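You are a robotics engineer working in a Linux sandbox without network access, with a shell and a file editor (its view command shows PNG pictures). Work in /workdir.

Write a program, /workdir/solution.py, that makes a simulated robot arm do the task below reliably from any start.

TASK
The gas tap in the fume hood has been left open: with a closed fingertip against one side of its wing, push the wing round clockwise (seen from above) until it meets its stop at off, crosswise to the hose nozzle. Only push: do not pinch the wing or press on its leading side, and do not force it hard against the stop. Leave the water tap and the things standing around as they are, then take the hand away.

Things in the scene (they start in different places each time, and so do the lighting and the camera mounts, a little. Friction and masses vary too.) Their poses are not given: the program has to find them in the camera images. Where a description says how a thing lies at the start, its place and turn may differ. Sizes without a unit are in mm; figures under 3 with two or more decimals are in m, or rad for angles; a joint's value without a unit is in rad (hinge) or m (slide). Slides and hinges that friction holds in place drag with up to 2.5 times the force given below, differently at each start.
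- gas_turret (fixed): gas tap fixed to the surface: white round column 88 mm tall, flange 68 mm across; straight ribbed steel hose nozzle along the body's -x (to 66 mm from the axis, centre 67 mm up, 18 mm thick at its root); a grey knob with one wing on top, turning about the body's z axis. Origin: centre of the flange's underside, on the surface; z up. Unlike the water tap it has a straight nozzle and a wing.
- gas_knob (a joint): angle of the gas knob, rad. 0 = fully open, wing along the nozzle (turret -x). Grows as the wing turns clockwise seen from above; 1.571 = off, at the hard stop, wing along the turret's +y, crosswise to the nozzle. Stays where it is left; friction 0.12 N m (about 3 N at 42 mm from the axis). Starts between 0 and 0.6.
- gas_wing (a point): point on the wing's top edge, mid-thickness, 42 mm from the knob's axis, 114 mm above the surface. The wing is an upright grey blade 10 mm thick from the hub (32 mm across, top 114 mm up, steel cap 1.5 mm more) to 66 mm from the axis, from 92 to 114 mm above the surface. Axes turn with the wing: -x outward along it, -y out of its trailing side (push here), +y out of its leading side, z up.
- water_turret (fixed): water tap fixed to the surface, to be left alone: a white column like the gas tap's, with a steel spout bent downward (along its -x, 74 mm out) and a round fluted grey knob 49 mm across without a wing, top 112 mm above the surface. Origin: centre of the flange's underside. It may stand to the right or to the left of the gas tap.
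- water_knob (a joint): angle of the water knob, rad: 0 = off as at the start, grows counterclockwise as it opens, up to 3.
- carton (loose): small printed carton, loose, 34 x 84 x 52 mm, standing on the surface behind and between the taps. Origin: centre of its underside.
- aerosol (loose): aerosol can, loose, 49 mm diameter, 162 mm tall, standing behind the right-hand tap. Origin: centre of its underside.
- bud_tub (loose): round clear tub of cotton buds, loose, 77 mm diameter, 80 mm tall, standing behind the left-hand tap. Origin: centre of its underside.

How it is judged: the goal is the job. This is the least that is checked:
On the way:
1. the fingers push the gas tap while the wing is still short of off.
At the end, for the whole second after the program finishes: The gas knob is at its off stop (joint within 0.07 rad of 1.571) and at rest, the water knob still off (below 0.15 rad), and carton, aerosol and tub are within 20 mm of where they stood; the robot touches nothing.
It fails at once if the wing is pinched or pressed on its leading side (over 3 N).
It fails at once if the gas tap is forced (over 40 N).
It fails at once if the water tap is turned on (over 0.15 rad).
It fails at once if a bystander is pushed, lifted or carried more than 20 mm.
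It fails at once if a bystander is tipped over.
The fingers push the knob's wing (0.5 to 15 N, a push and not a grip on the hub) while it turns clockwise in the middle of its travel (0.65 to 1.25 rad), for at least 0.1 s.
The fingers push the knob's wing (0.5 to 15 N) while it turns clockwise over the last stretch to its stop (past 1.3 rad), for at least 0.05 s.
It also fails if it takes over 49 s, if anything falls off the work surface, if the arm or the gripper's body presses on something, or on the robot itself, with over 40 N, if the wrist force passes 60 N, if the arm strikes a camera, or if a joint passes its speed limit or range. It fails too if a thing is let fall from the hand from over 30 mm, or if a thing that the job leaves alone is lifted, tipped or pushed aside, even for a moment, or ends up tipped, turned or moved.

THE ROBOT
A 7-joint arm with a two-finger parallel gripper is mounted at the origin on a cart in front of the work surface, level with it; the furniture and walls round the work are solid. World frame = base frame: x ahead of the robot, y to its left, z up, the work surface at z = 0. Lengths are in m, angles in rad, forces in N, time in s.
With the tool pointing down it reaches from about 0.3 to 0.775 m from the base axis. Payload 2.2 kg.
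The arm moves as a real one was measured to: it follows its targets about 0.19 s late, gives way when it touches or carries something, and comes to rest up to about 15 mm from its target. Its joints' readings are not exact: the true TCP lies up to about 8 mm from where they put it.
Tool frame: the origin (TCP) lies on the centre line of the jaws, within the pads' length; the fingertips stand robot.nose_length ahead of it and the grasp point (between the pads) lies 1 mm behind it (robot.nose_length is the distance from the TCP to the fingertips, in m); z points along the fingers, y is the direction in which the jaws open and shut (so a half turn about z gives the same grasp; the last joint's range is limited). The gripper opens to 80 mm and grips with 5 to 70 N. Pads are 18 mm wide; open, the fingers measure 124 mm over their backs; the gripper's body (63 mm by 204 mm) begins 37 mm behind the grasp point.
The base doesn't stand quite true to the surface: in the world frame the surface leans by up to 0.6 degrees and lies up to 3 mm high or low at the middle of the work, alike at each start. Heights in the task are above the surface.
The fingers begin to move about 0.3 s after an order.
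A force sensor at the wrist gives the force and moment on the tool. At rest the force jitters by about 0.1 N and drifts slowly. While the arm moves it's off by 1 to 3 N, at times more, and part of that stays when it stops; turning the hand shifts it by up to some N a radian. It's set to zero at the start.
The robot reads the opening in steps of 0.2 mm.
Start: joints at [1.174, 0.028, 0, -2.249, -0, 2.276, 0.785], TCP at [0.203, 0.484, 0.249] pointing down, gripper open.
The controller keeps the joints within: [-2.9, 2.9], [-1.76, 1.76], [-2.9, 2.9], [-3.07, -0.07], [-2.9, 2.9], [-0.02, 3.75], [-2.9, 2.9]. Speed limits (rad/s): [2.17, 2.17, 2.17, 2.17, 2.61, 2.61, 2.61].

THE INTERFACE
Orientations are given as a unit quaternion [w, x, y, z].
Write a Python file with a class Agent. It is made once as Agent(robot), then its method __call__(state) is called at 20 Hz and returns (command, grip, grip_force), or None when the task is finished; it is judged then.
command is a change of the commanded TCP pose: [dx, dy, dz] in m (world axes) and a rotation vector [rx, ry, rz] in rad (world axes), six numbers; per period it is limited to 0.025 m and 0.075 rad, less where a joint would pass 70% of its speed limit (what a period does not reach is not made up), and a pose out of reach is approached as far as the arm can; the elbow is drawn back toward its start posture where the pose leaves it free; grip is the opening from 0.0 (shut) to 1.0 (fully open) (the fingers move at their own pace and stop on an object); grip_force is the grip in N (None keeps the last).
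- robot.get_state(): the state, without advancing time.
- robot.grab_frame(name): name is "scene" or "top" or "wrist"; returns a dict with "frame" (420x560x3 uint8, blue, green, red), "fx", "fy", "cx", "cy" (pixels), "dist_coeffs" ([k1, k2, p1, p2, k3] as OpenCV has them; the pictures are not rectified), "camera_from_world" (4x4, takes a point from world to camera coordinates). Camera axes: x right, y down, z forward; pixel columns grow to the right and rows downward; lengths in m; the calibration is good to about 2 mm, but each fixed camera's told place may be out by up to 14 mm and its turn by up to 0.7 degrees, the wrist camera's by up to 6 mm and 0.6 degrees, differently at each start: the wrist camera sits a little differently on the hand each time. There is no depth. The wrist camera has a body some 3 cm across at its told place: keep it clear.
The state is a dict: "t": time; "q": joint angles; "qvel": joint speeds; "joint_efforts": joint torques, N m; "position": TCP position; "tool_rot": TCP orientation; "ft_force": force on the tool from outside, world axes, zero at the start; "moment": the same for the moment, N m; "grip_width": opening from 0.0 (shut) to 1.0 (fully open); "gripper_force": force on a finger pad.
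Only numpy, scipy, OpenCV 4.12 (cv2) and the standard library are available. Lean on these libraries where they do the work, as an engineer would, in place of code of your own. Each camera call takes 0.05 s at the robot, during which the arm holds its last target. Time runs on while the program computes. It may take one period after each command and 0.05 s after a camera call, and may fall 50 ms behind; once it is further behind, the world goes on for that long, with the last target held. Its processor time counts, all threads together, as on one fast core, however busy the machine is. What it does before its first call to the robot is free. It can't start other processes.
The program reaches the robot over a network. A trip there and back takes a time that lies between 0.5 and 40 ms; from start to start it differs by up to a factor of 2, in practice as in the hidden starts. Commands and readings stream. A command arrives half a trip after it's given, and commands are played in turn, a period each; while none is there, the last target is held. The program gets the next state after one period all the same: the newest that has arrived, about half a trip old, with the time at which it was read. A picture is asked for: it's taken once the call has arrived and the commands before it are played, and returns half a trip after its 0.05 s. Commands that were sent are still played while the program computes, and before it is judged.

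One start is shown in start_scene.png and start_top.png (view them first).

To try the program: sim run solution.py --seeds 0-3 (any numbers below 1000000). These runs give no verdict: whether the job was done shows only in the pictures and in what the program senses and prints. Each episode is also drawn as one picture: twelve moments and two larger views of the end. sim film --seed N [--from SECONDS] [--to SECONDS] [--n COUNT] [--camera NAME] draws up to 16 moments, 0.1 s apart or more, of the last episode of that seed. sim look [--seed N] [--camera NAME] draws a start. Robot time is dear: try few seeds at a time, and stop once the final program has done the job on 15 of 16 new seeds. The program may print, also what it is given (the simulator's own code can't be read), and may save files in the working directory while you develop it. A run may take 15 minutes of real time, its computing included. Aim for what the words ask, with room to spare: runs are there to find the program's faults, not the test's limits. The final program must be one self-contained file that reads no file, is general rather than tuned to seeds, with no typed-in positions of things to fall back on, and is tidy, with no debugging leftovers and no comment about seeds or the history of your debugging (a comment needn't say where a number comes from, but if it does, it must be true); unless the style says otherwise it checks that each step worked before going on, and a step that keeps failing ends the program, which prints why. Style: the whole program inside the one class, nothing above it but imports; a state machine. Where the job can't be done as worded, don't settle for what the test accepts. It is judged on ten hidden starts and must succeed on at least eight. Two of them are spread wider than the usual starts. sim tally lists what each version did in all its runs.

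View /workdir/start_scene.png

View /workdir/start_top.png

```bash
cd /workdir; ls -la; sim --help; nproc; python3 -c "import cv2,scipy;print(cv2.__version__,scipy.__version__)"
```

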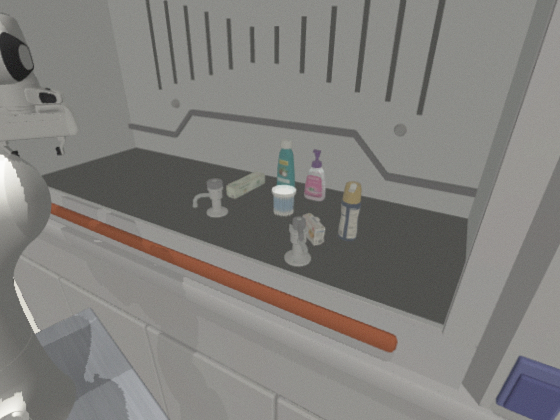

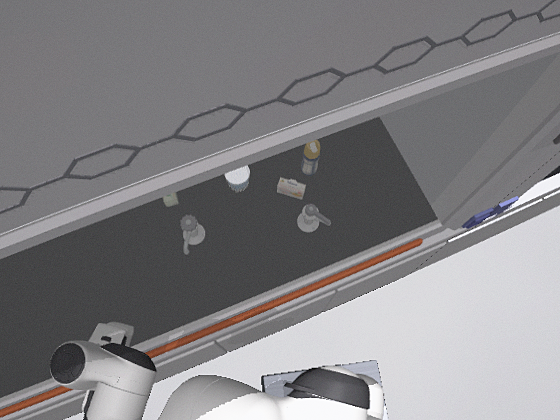

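```text
total 752
drwxr-xr-x  3 agent agent   4096 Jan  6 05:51 .
drwxr-xr-x 23 root  root    4096 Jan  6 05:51 ..
drwxr-xr-x  2 agent agent   4096 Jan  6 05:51 pics
-rw-r--r--  1 agent agent 356722 Jan  1  1970 start_scene.png
-rw-r--r--  1 agent agent 397175 Jan  1  1970 start_top.png
usage: sim [-h] {run,look,film,tally} ...

positional arguments:
  {run,look,film,tally}

options:
  -h, --help            show this help message and exit
4
4.12.0 1.16.1
```

```bash
cd /workdir; for c in run look film tally; do sim $c --help; done; ls pics; sim look --seed 1 --camera wrist; sim look --seed 1; ls pics
```

```text
usage: sim run [-h] [--seeds SEEDS] [--film] program

positional arguments:
  program

options:
  -h, --help     show this help message and exit
  --seeds SEEDS
  --film
usage: sim look [-h] [--seed SEED] [--camera CAMERA]

options:
  -h, --help       show this help message and exit
  --seed SEED
  --camera CAMERA
usage: sim film [-h] [--seed SEED] [--from START] [--to STOP] [--n N]
                [--camera CAMERA]

options:
  -h, --help       show this help message and exit
  --seed SEED
  --from START
  --to STOP
  --n N
  --camera CAMERA
usage: sim tally [-h] [program]

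positional arguments:
  program

options:
  -h, --help  show this help message and exit
picture: /workdir/pics/look_1.png
picture: /workdir/pics/look_2.png
look_1.png
look_2.png
```

View /workdir/pics/look_1.png

View /workdir/pics/look_2.png

```bash
cd /workdir; mkdir -p data; cat > grab.py <<'E'
import numpy as np, pickle, time, os
class Agent:
    def __init__(s, robot): s.r=robot
    def __call__(s, st):
        d={n:s.r.grab_frame(n) for n in ("scene","top","wrist")}
        d['state']=st
        k=len(os.listdir('/workdir/data'))
        pickle.dump(d,open(f'/workdir/data/s{k}_{os.getpid()}.pkl','wb'))
        np.set_printoptions(precision=3,suppress=True)
        print(k,st, s.r.nose_length)
        for n in ("scene","top","wrist"):
            f=d[n]; print(n,f['fx'],f['cx'],f['cy'],f['dist_coeffs']); print(np.linalg.inv(f['camera_from_world']))
        return None
E
sim run grab.py --seeds 0-7; ls data
```

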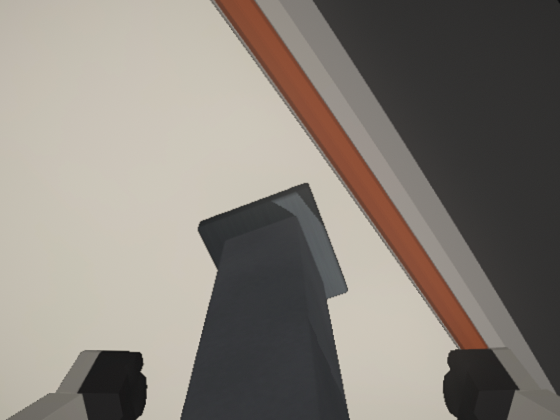

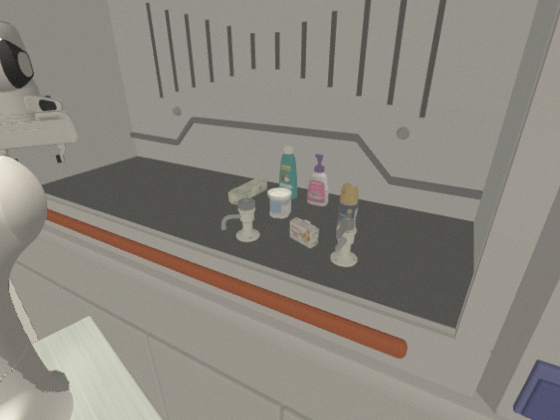

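```text
seed 0: ran (1.53 s)
  peaks (forces smoothed over 0.04 s; joint_speed as a share of its limit): {'wrist_N': 0.03, 'joint_speed': 0.0}
  printed:
    2 {'t': 0.0, 'q': array([ 1.174,  0.029,  0.   , -2.251, -0.   ,  2.276,  0.785]), 'qvel': array([-0.001,  0.001, -0.001,  0.   ,  0.   ,  0.001, -0.   ]), 'joint_efforts': array([ -0.286, -29.447,  -0.235,  21.339,   0.479,   2.404,   0.064]), 'position': array([0.202, 0.483, 0.248]), 'tool_rot': array([ 0.001,  0.833,  0.554, -0.002]), 'ft_force': array([0., 0., 0.]), 'moment': array([-0.002, -0.001, -0.003]), 'gripper_force': 0.0, 'grip_width': 1.0007453416149068} 0.008
    scene 319.5215364362262 279.6972381500886 211.68732863215598 [-0.014  0.     0.     0.     0.   ]
    [[ 0.688 -0.347  0.637  0.056]
     [-0.725 -0.277  0.631 -0.475]
     [-0.042 -0.896 -0.442  0.466]
     [ 0.     0.     0.     1.   ]]
    top 469.15515796908437 271.46464457824186 207.1707848250347 [-0.103  0.     0.     0.     0.   ]
    [[-0.185 -0.919  0.349  0.158]
     [-0.983  0.171 -0.069  0.175]
     [ 0.004 -0.356 -0.935  1.324]
     [ 0.     0.     0.     1.   ]]
    wrist 433.18339564280313 275.90489905670034 211.23297080111124 [-0.065  0.     0.     0.     0.   ]
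    [[ 0.922 -0.36  -0.139  0.224]
     [-0.386 -0.861 -0.33   0.557]
     [-0.001  0.358 -0.934  0.332]
     [ 0.     0.     0.     1.   ]]
seed 1: ran (1.51 s)
  peaks (forces smoothed over 0.04 s; joint_speed as a share of its limit): {'wrist_N': 0.03, 'joint_speed': 0.0}
  printed:
    0 {'t': 0.0, 'q': array([ 1.174,  0.029,  0.   , -2.251,  0.   ,  2.276,  0.785]), 'qvel': array([-0.001,  0.001,  0.001,  0.001,  0.   ,  0.001,  0.   ]), 'joint_efforts': array([ -0.285, -29.438,  -0.23 ,  21.351,   0.488,   2.408,   0.064]), 'position': array([0.202, 0.483, 0.248]), 'tool_rot': array([ 0.001,  0.833,  0.554, -0.002]), 'ft_force': array([0., 0., 0.]), 'moment': array([ 0.003, -0.007,  0.002]), 'gripper_force': 0.0, 'grip_width': 1.0007453416149068} 0.008
    scene 319.5215364362262 279.6972381500886 211.68732863215598 [-0.014  0.     0.     0.     0.   ]
    [[ 0.693 -0.324  0.644  0.076]
     [-0.721 -0.297  0.627 -0.454]
     [-0.012 -0.898 -0.439  0.461]
     [ 0.     0.     0.     1.   ]]
    top 469.15515796908437 271.46464457824186 207.1707848250347 [-0.103  0.     0.     0.     0.   ]
    [[-0.235 -0.915  0.328  0.148]
     [-0.972  0.226 -0.068  0.167]
     [-0.012 -0.334 -0.942  1.313]
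     [ 0.     0.     0.     1.   ]]
    wrist 433.18339564280313 275.90489905670034 211.23297080111124 [-0.065  0.     0.     0.     0.   ]
    [[ 0.922 -0.36  -0.139  0.224]
     [-0.386 -0.861 -0.33   0.557]
     [-0.001  0.358 -0.934  0.332]
     [ 0.     0.     0.     1.   ]]
seed 2: ran (1.53 s)
  peaks (forces smoothed over 0.04 s; joint_speed as a share of its limit): {'wrist_N': 0.03, 'joint_speed': 0.0}
  printed:
    1 {'t': 0.0, 'q': array([ 1.174,  0.029,  0.   , -2.251, -0.   ,  2.276,  0.785]), 'qvel': array([ 0.   ,  0.001,  0.   , -0.   ,  0.   ,  0.001, -0.   ]), 'joint_efforts': array([ -0.286, -29.446,  -0.245,  21.339,   0.482,   2.405,   0.054]), 'position': array([0.202, 0.483, 0.248]), 'tool_rot': array([ 0.001,  0.833,  0.554, -0.001]), 'ft_force': array([0., 0., 0.]), 'moment': array([ 0.001,  0.004, -0.002]), 'gripper_force': 0.0, 'grip_width': 1.0007453416149068} 0.008
    scene 319.5215364362262 279.6972381500886 211.68732863215598 [-0.014  0.     0.     0.     0.   ]
    [[ 0.695 -0.327  0.64   0.049]
     [-0.719 -0.306  0.624 -0.469]
     [-0.008 -0.894 -0.448  0.467]
     [ 0.     0.     0.     1.   ]]
    top 469.15515796908437 271.46464457824186 207.1707848250347 [-0.103  0.     0.     0.     0.   ]
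    [[-0.205 -0.916  0.346  0.141]
     [-0.979  0.197 -0.06   0.156]
     [-0.013 -0.351 -0.936  1.351]
     [ 0.     0.     0.     1.   ]]
    wrist 433.18339564280313 275.90489905670034 211.23297080111124 [-0.065  0.     0.     0.     0.   ]
    [[ 0.922 -0.36  -0.139  0.224]
     [-0.386 -0.861 -0.33   0.557]
     [-0.001  0.358 -0.934  0.332]
     [ 0.     0.     0.     1.   ]]
seed 3: ran (1.5 s)
  peaks (forces smoothed over 0.04 s; joint_speed as a share of its limit): {'wrist_N': 0.03, 'joint_speed': 0.0}
  printed:
    3 {'t': 0.0, 'q': array([ 1.174,  0.029,  0.   , -2.251,  0.   ,  2.276,  0.785]), 'qvel': array([ 0.   ,  0.001, -0.   ,  0.   , -0.   , -0.   , -0.   ]), 'joint_efforts': array([ -0.277, -29.442,  -0.24 ,  21.33 ,   0.482,   2.41 ,   0.066]), 'position': array([0.202, 0.483, 0.248]), 'tool_rot': array([ 0.001,  0.833,  0.554, -0.002]), 'ft_force': array([0., 0., 0.]), 'moment': array([-0.002, -0.003, -0.005]), 'gripper_force': 0.0, 'grip_width': 1.0007453416149068} 0.008
    scene 319.5215364362262 279.6972381500886 211.68732863215598 [-0.014  0.     0.     0.     0.   ]
    [[ 0.721 -0.293  0.628  0.061]
     [-0.693 -0.331  0.641 -0.455]
     [ 0.02  -0.897 -0.442  0.472]
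     [ 0.     0.     0.     1.   ]]
    top 469.15515796908437 271.46464457824186 207.1707848250347 [-0.103  0.     0.     0.     0.   ]
    [[-0.179 -0.926  0.333  0.156]
     [-0.984  0.166 -0.066  0.156]
     [ 0.006 -0.34  -0.941  1.344]
     [ 0.     0.     0.     1.   ]]
    wrist 433.18339564280313 275.90489905670034 211.23297080111124 [-0.065  0.     0.     0.     0.   ]
    [[ 0.922 -0.36  -0.139  0.224]
     [-0.386 -0.861 -0.33   0.557]
     [-0.001  0.358 -0.934  0.332]
     [ 0.     0.     0.     1.   ]]
seed 4: ran (1.51 s)
  peaks (forces smoothed over 0.04 s; joint_speed as a share of its limit): {'wrist_N': 0.03, 'joint_speed': 0.0}
  printed:
    5 {'t': 0.0, 'q': array([ 1.174,  0.029,  0.   , -2.251,  0.   ,  2.276,  0.785]), 'qvel': array([-0.   ,  0.001, -0.001,  0.001,  0.   ,  0.   , -0.   ]), 'joint_efforts': array([ -0.283, -29.454,  -0.243,  21.341,   0.477,   2.417,   0.052]), 'position': array([0.202, 0.483, 0.248]), 'tool_rot': array([ 0.001,  0.833,  0.554, -0.001]), 'ft_force': array([0., 0., 0.]), 'moment': array([ 0.009, -0.006,  0.009]), 'gripper_force': 0.0, 'grip_width': 1.0007453416149068} 0.008
    scene 319.5215364362262 279.6972381500886 211.68732863215598 [-0.014  0.     0.     0.     0.   ]
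    [[ 0.691 -0.349  0.634  0.067]
     [-0.723 -0.327  0.608 -0.447]
     [-0.005 -0.878 -0.478  0.49 ]
     [ 0.     0.     0.     1.   ]]
    top 469.15515796908437 271.46464457824186 207.1707848250347 [-0.103  0.     0.     0.     0.   ]
    [[-0.233 -0.907  0.35   0.152]
     [-0.972  0.221 -0.076  0.164]
     [-0.008 -0.358 -0.934  1.306]
     [ 0.     0.     0.     1.   ]]
    wrist 433.18339564280313 275.90489905670034 211.23297080111124 [-0.065  0.     0.     0.     0.   ]
    [[ 0.922 -0.36  -0.139  0.224]
     [-0.386 -0.861 -0.33   0.557]
     [-0.001  0.358 -0.934  0.332]
     [ 0.     0.     0.     1.   ]]
seed 5: ran (1.52 s)
  peaks (forces smoothed over 0.04 s; joint_speed as a share of its limit): {'wrist_N': 0.03, 'joint_speed': 0.0}
  printed:
    4 {'t': 0.0, 'q': array([ 1.174,  0.029,  0.   , -2.251,  0.   ,  2.276,  0.785]), 'qvel': array([-0.,  0.,  0.,  0.,  0., -0., -0.]), 'joint_efforts': array([ -0.279, -29.457,  -0.234,  21.326,   0.476,   2.402,   0.068]), 'position': array([0.202, 0.483, 0.248]), 'tool_rot': array([ 0.001,  0.833,  0.554, -0.002]), 'ft_force': array([0., 0., 0.]), 'moment': array([-0.001,  0.002,  0.003]), 'gripper_force': 0.0, 'grip_width': 1.0007453416149068} 0.008
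    scene 319.5215364362262 279.6972381500886 211.68732863215598 [-0.014  0.     0.     0.     0.   ]
    [[ 0.681 -0.32   0.659  0.067]
     [-0.732 -0.274  0.624 -0.442]
     [-0.019 -0.907 -0.421  0.464]
     [ 0.     0.     0.     1.   ]]
    top 469.15515796908437 271.46464457824186 207.1707848250347 [-0.103  0.     0.     0.     0.   ]
    [[-0.207 -0.912  0.356  0.129]
     [-0.978  0.194 -0.072  0.163]
     [-0.004 -0.363 -0.932  1.339]
     [ 0.     0.     0.     1.   ]]
    wrist 433.18339564280313 275.90489905670034 211.23297080111124 [-0.065  0.     0.     0.     0.   ]
    [[ 0.922 -0.36  -0.139  0.224]
     [-0.386 -0.861 -0.33   0.557]
     [-0.001  0.358 -0.934  0.332]
     [ 0.     0.     0.     1.   ]]
seed 6: ran (1.52 s)
  peaks (forces smoothed over 0.04 s; joint_speed as a share of its limit): {'wrist_N': 0.03, 'joint_speed': 0.0}
  printed:
    6 {'t': 0.0, 'q': array([ 1.174,  0.029,  0.   , -2.251, -0.   ,  2.276,  0.785]), 'qvel': array([ 0.   ,  0.001, -0.   ,  0.001,  0.   ,  0.   , -0.   ]), 'joint_efforts': array([ -0.275, -29.438,  -0.234,  21.341,   0.471,   2.41 ,   0.058]), 'position': array([0.203, 0.483, 0.248]), 'tool_rot': array([ 0.001,  0.833,  0.554, -0.001]), 'ft_force': array([0., 0., 0.]), 'moment': array([0.004, 0.001, 0.002]), 'gripper_force': 0.0, 'grip_width': 1.0007453416149068} 0.008
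    scene 319.5215364362262 279.6972381500886 211.68732863215598 [-0.014  0.     0.     0.     0.   ]
    [[ 0.69  -0.339  0.639  0.076]
     [-0.723 -0.295  0.625 -0.44 ]
     [-0.024 -0.893 -0.449  0.49 ]
     [ 0.     0.     0.     1.   ]]
    top 469.15515796908437 271.46464457824186 207.1707848250347 [-0.103  0.     0.     0.     0.   ]
    [[-0.136 -0.93   0.341  0.133]
     [-0.991  0.122 -0.061  0.146]
     [ 0.015 -0.346 -0.938  1.345]
     [ 0.     0.     0.     1.   ]]
    wrist 433.18339564280313 275.90489905670034 211.23297080111124 [-0.065  0.     0.     0.     0.   ]
    [[ 0.922 -0.36  -0.139  0.224]
     [-0.386 -0.861 -0.33   0.557]
     [-0.001  0.358 -0.934  0.332]
     [ 0.     0.     0.     1.   ]]
seed 7: ran (1.52 s)
  peaks (forces smoothed over 0.04 s; joint_speed as a share of its limit): {'wrist_N': 0.03, 'joint_speed': 0.0}
  printed:
    7 {'t': 0.0, 'q': array([ 1.174,  0.029,  0.   , -2.251,  0.   ,  2.276,  0.785]), 'qvel': array([ 0.   ,  0.001,  0.   , -0.   ,  0.   ,  0.001, -0.   ]), 'joint_efforts': array([ -0.267, -29.453,  -0.25 ,  21.35 ,   0.477,   2.394,   0.065]), 'position': array([0.202, 0.483, 0.248]), 'tool_rot': array([ 0.001,  0.833,  0.554, -0.002]), 'ft_force': array([0., 0., 0.]), 'moment': array([-0.005,  0.003,  0.008]), 'gripper_force': 0.0, 'grip_width': 1.0007453416149068} 0.008
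    scene 319.5215364362262 279.6972381500886 211.68732863215598 [-0.014  0.     0.     0.     0.   ]
    [[ 0.665 -0.323  0.673  0.04 ]
     [-0.746 -0.257  0.614 -0.462]
     [-0.025 -0.911 -0.412  0.458]
     [ 0.     0.     0.     1.   ]]
    top 469.15515796908437 271.46464457824186 207.1707848250347 [-0.103  0.     0.     0.     0.   ]
    [[-0.278 -0.897  0.344  0.147]
     [-0.961  0.262 -0.092  0.172]
     [-0.008 -0.356 -0.935  1.312]
     [ 0.     0.     0.     1.   ]]
    wrist 433.18339564280313 275.90489905670034 211.23297080111124 [-0.065  0.     0.     0.     0.   ]
    [[ 0.922 -0.36  -0.139  0.224]
     [-0.386 -0.861 -0.33   0.557]
     [-0.001  0.358 -0.934  0.332]
     [ 0.     0.     0.     1.   ]]
8 run
s0_919.pkl
s1_923.pkl
s2_917.pkl
s3_922.pkl
s4_953.pkl
s5_950.pkl
s6_956.pkl
s7_959.pkl
```

```bash
cd /workdir; cat > m.py <<'E'
import pickle,glob,cv2,numpy as np
T=[];S=[]
for f in sorted(glob.glob('data/s*.pkl')):
    d=pickle.load(open(f,'rb'))
    T.append(cv2.resize(d['top']['frame'][110:310,130:400],None,fx=2,fy=2,interpolation=cv2.INTER_CUBIC))
    S.append(cv2.resize(d['scene']['frame'][120:320,150:420],None,fx=2,fy=2,interpolation=cv2.INTER_CUBIC))
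cv2.imwrite('pics/T.png',np.vstack([np.hstack(T[i:i+3] if i<6 else T[6:]+T[:1]) for i in (0,3,6)]))
cv2.imwrite('pics/S.png',np.vstack([np.hstack(S[i:i+3] if i<6 else S[6:]+S[:1]) for i in (0,3,6)]))
E
python3 m.py; ls pics
```

View /workdir/pics/T.png

View /workdir/pics/S.png

```text
S.png
T.png
look_1.png
look_2.png
```

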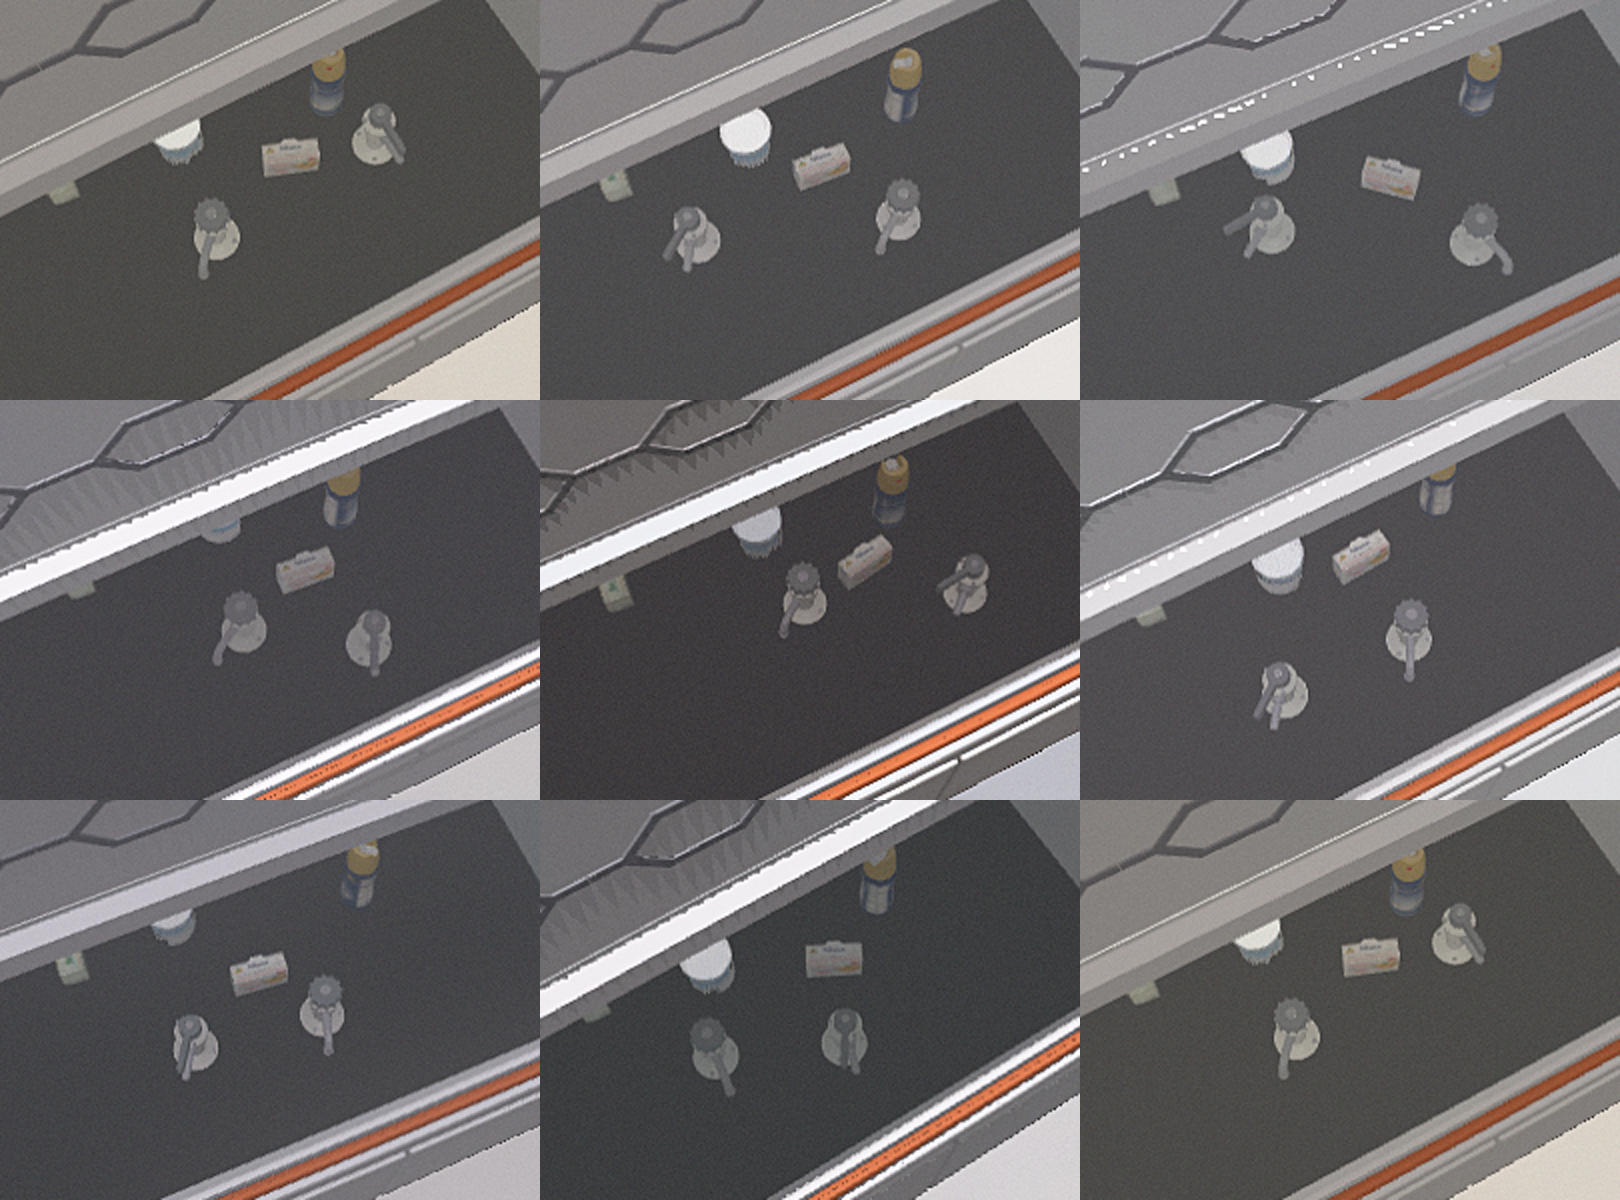

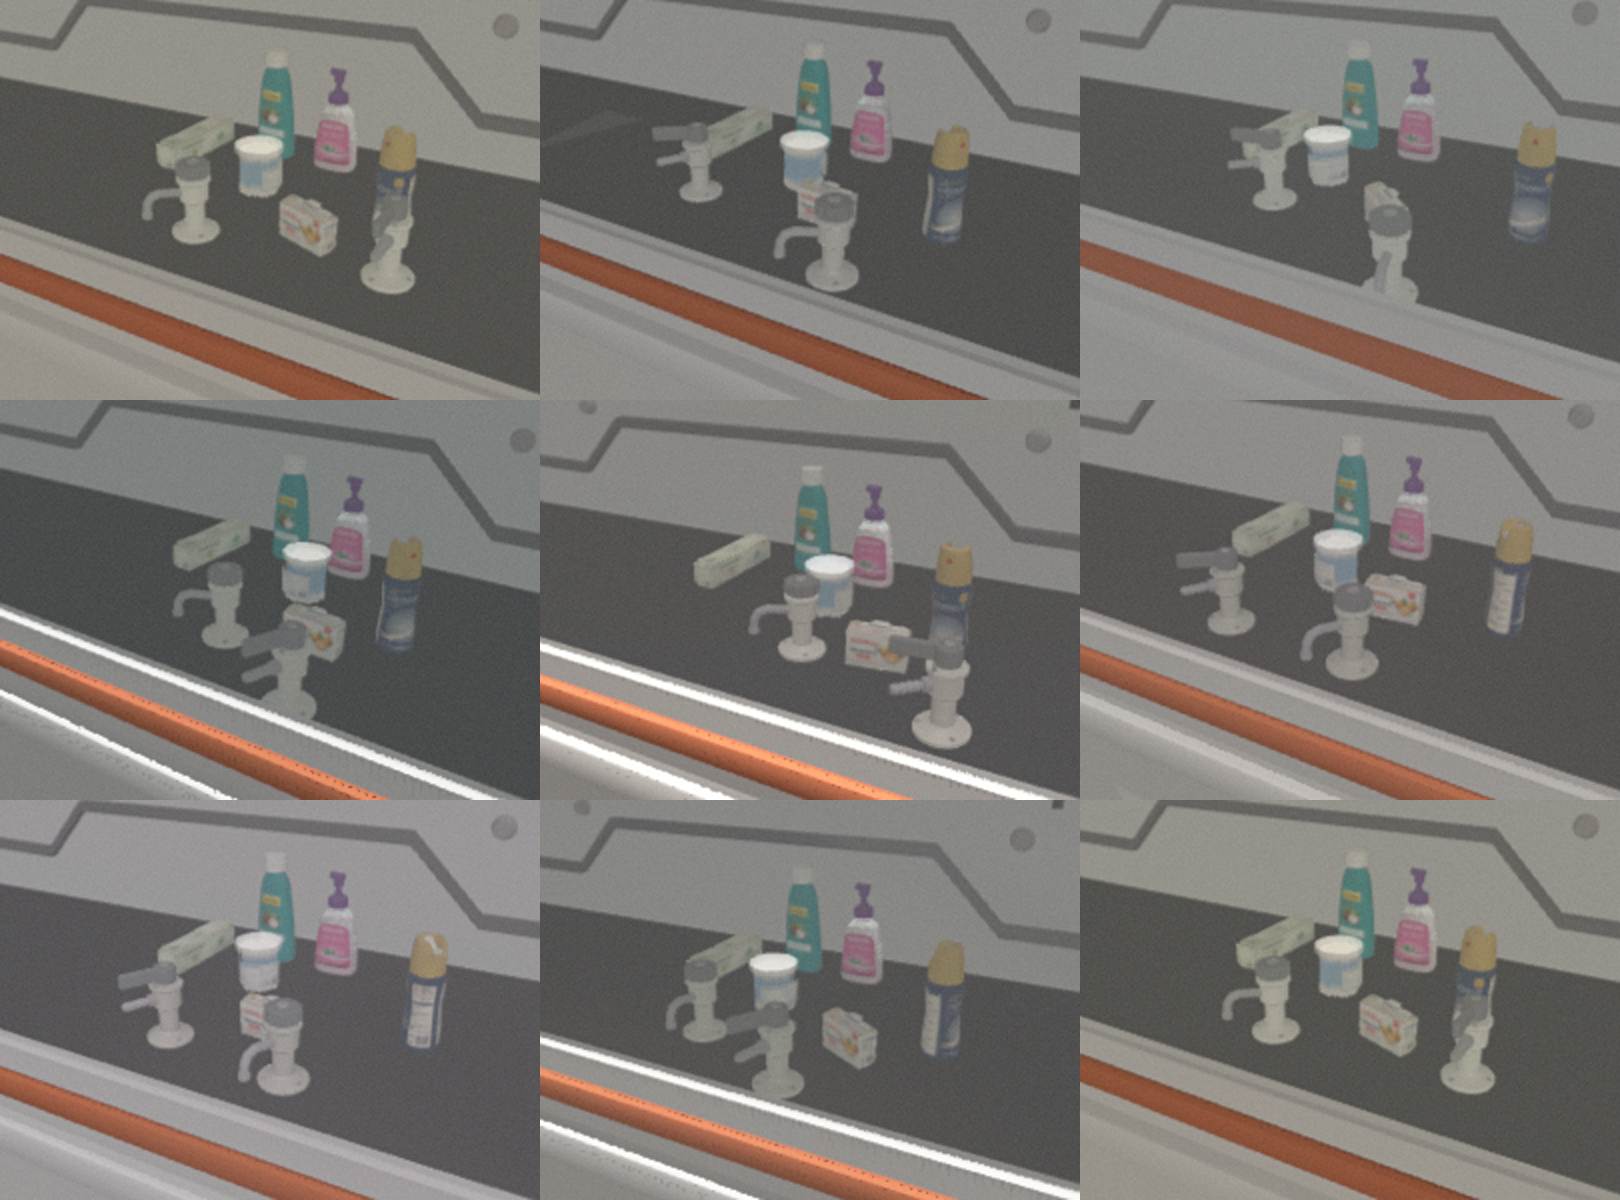

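```bash
cd /workdir; cat > util.py <<'E'
import pickle,glob,cv2,numpy as np
def K(f): return np.array([[f['fx'],0,f['cx']],[0,f['fy'],f['cy']],[0,0,1.]])
def proj(f,P):
    T=f['camera_from_world']; P=np.asarray(P,float).reshape(-1,3)
    return cv2.projectPoints(P,cv2.Rodrigues(T[:3,:3])[0],T[:3,3],K(f),np.array(f['dist_coeffs'],float))[0].reshape(-1,2)
def ray(f,uv):
    n=cv2.undistortPoints(np.array(uv,float).reshape(-1,1,2),K(f),np.array(f['dist_coeffs'],float)).reshape(-1,2)
    W=np.linalg.inv(f['camera_from_world']); return W[:3,3], np.c_[n,np.ones(len(n))]@W[:3,:3].T
def hit(f,uv,z):
    o,d=ray(f,uv); return o+d*((z-o[2])/d[:,2])[:,None]
E
cat > m2.py <<'E'
from util import *
np.set_printoptions(precision=3,suppress=True)
O=[]
for fn in sorted(glob.glob('data/s*.pkl')):
    d=pickle.load(open(fn,'rb')); f=d['top']
    xs=np.arange(.9,.2,-.002); ys=np.arange(.5,-.5,-.002)
    X,Y=np.meshgrid(xs,ys,indexing='ij')
    uv=proj(f,np.c_[X.ravel(),Y.ravel(),0*X.ravel()]).reshape(*X.shape,2).astype('f4')
    o=cv2.remap(f['frame'],uv,None,cv2.INTER_CUBIC)
    o[::50,::3]=(0,255,0); o[::3,::50]=(0,255,0)
    O.append(o)
cv2.imwrite('pics/O.png',np.vstack([np.hstack(O[i:i+3] if i<6 else O[6:]+O[:1]) for i in (0,3,6)]))
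d=pickle.load(open(sorted(glob.glob('data/s*.pkl'))[0],'rb'))
cv2.imwrite('pics/big.png',np.vstack([cv2.resize(d[n]['frame'],None,fx=2,fy=2) for n in('top','scene')]))
E
python3 m2.py
```

View /workdir/pics/O.png

View /workdir/pics/big.png

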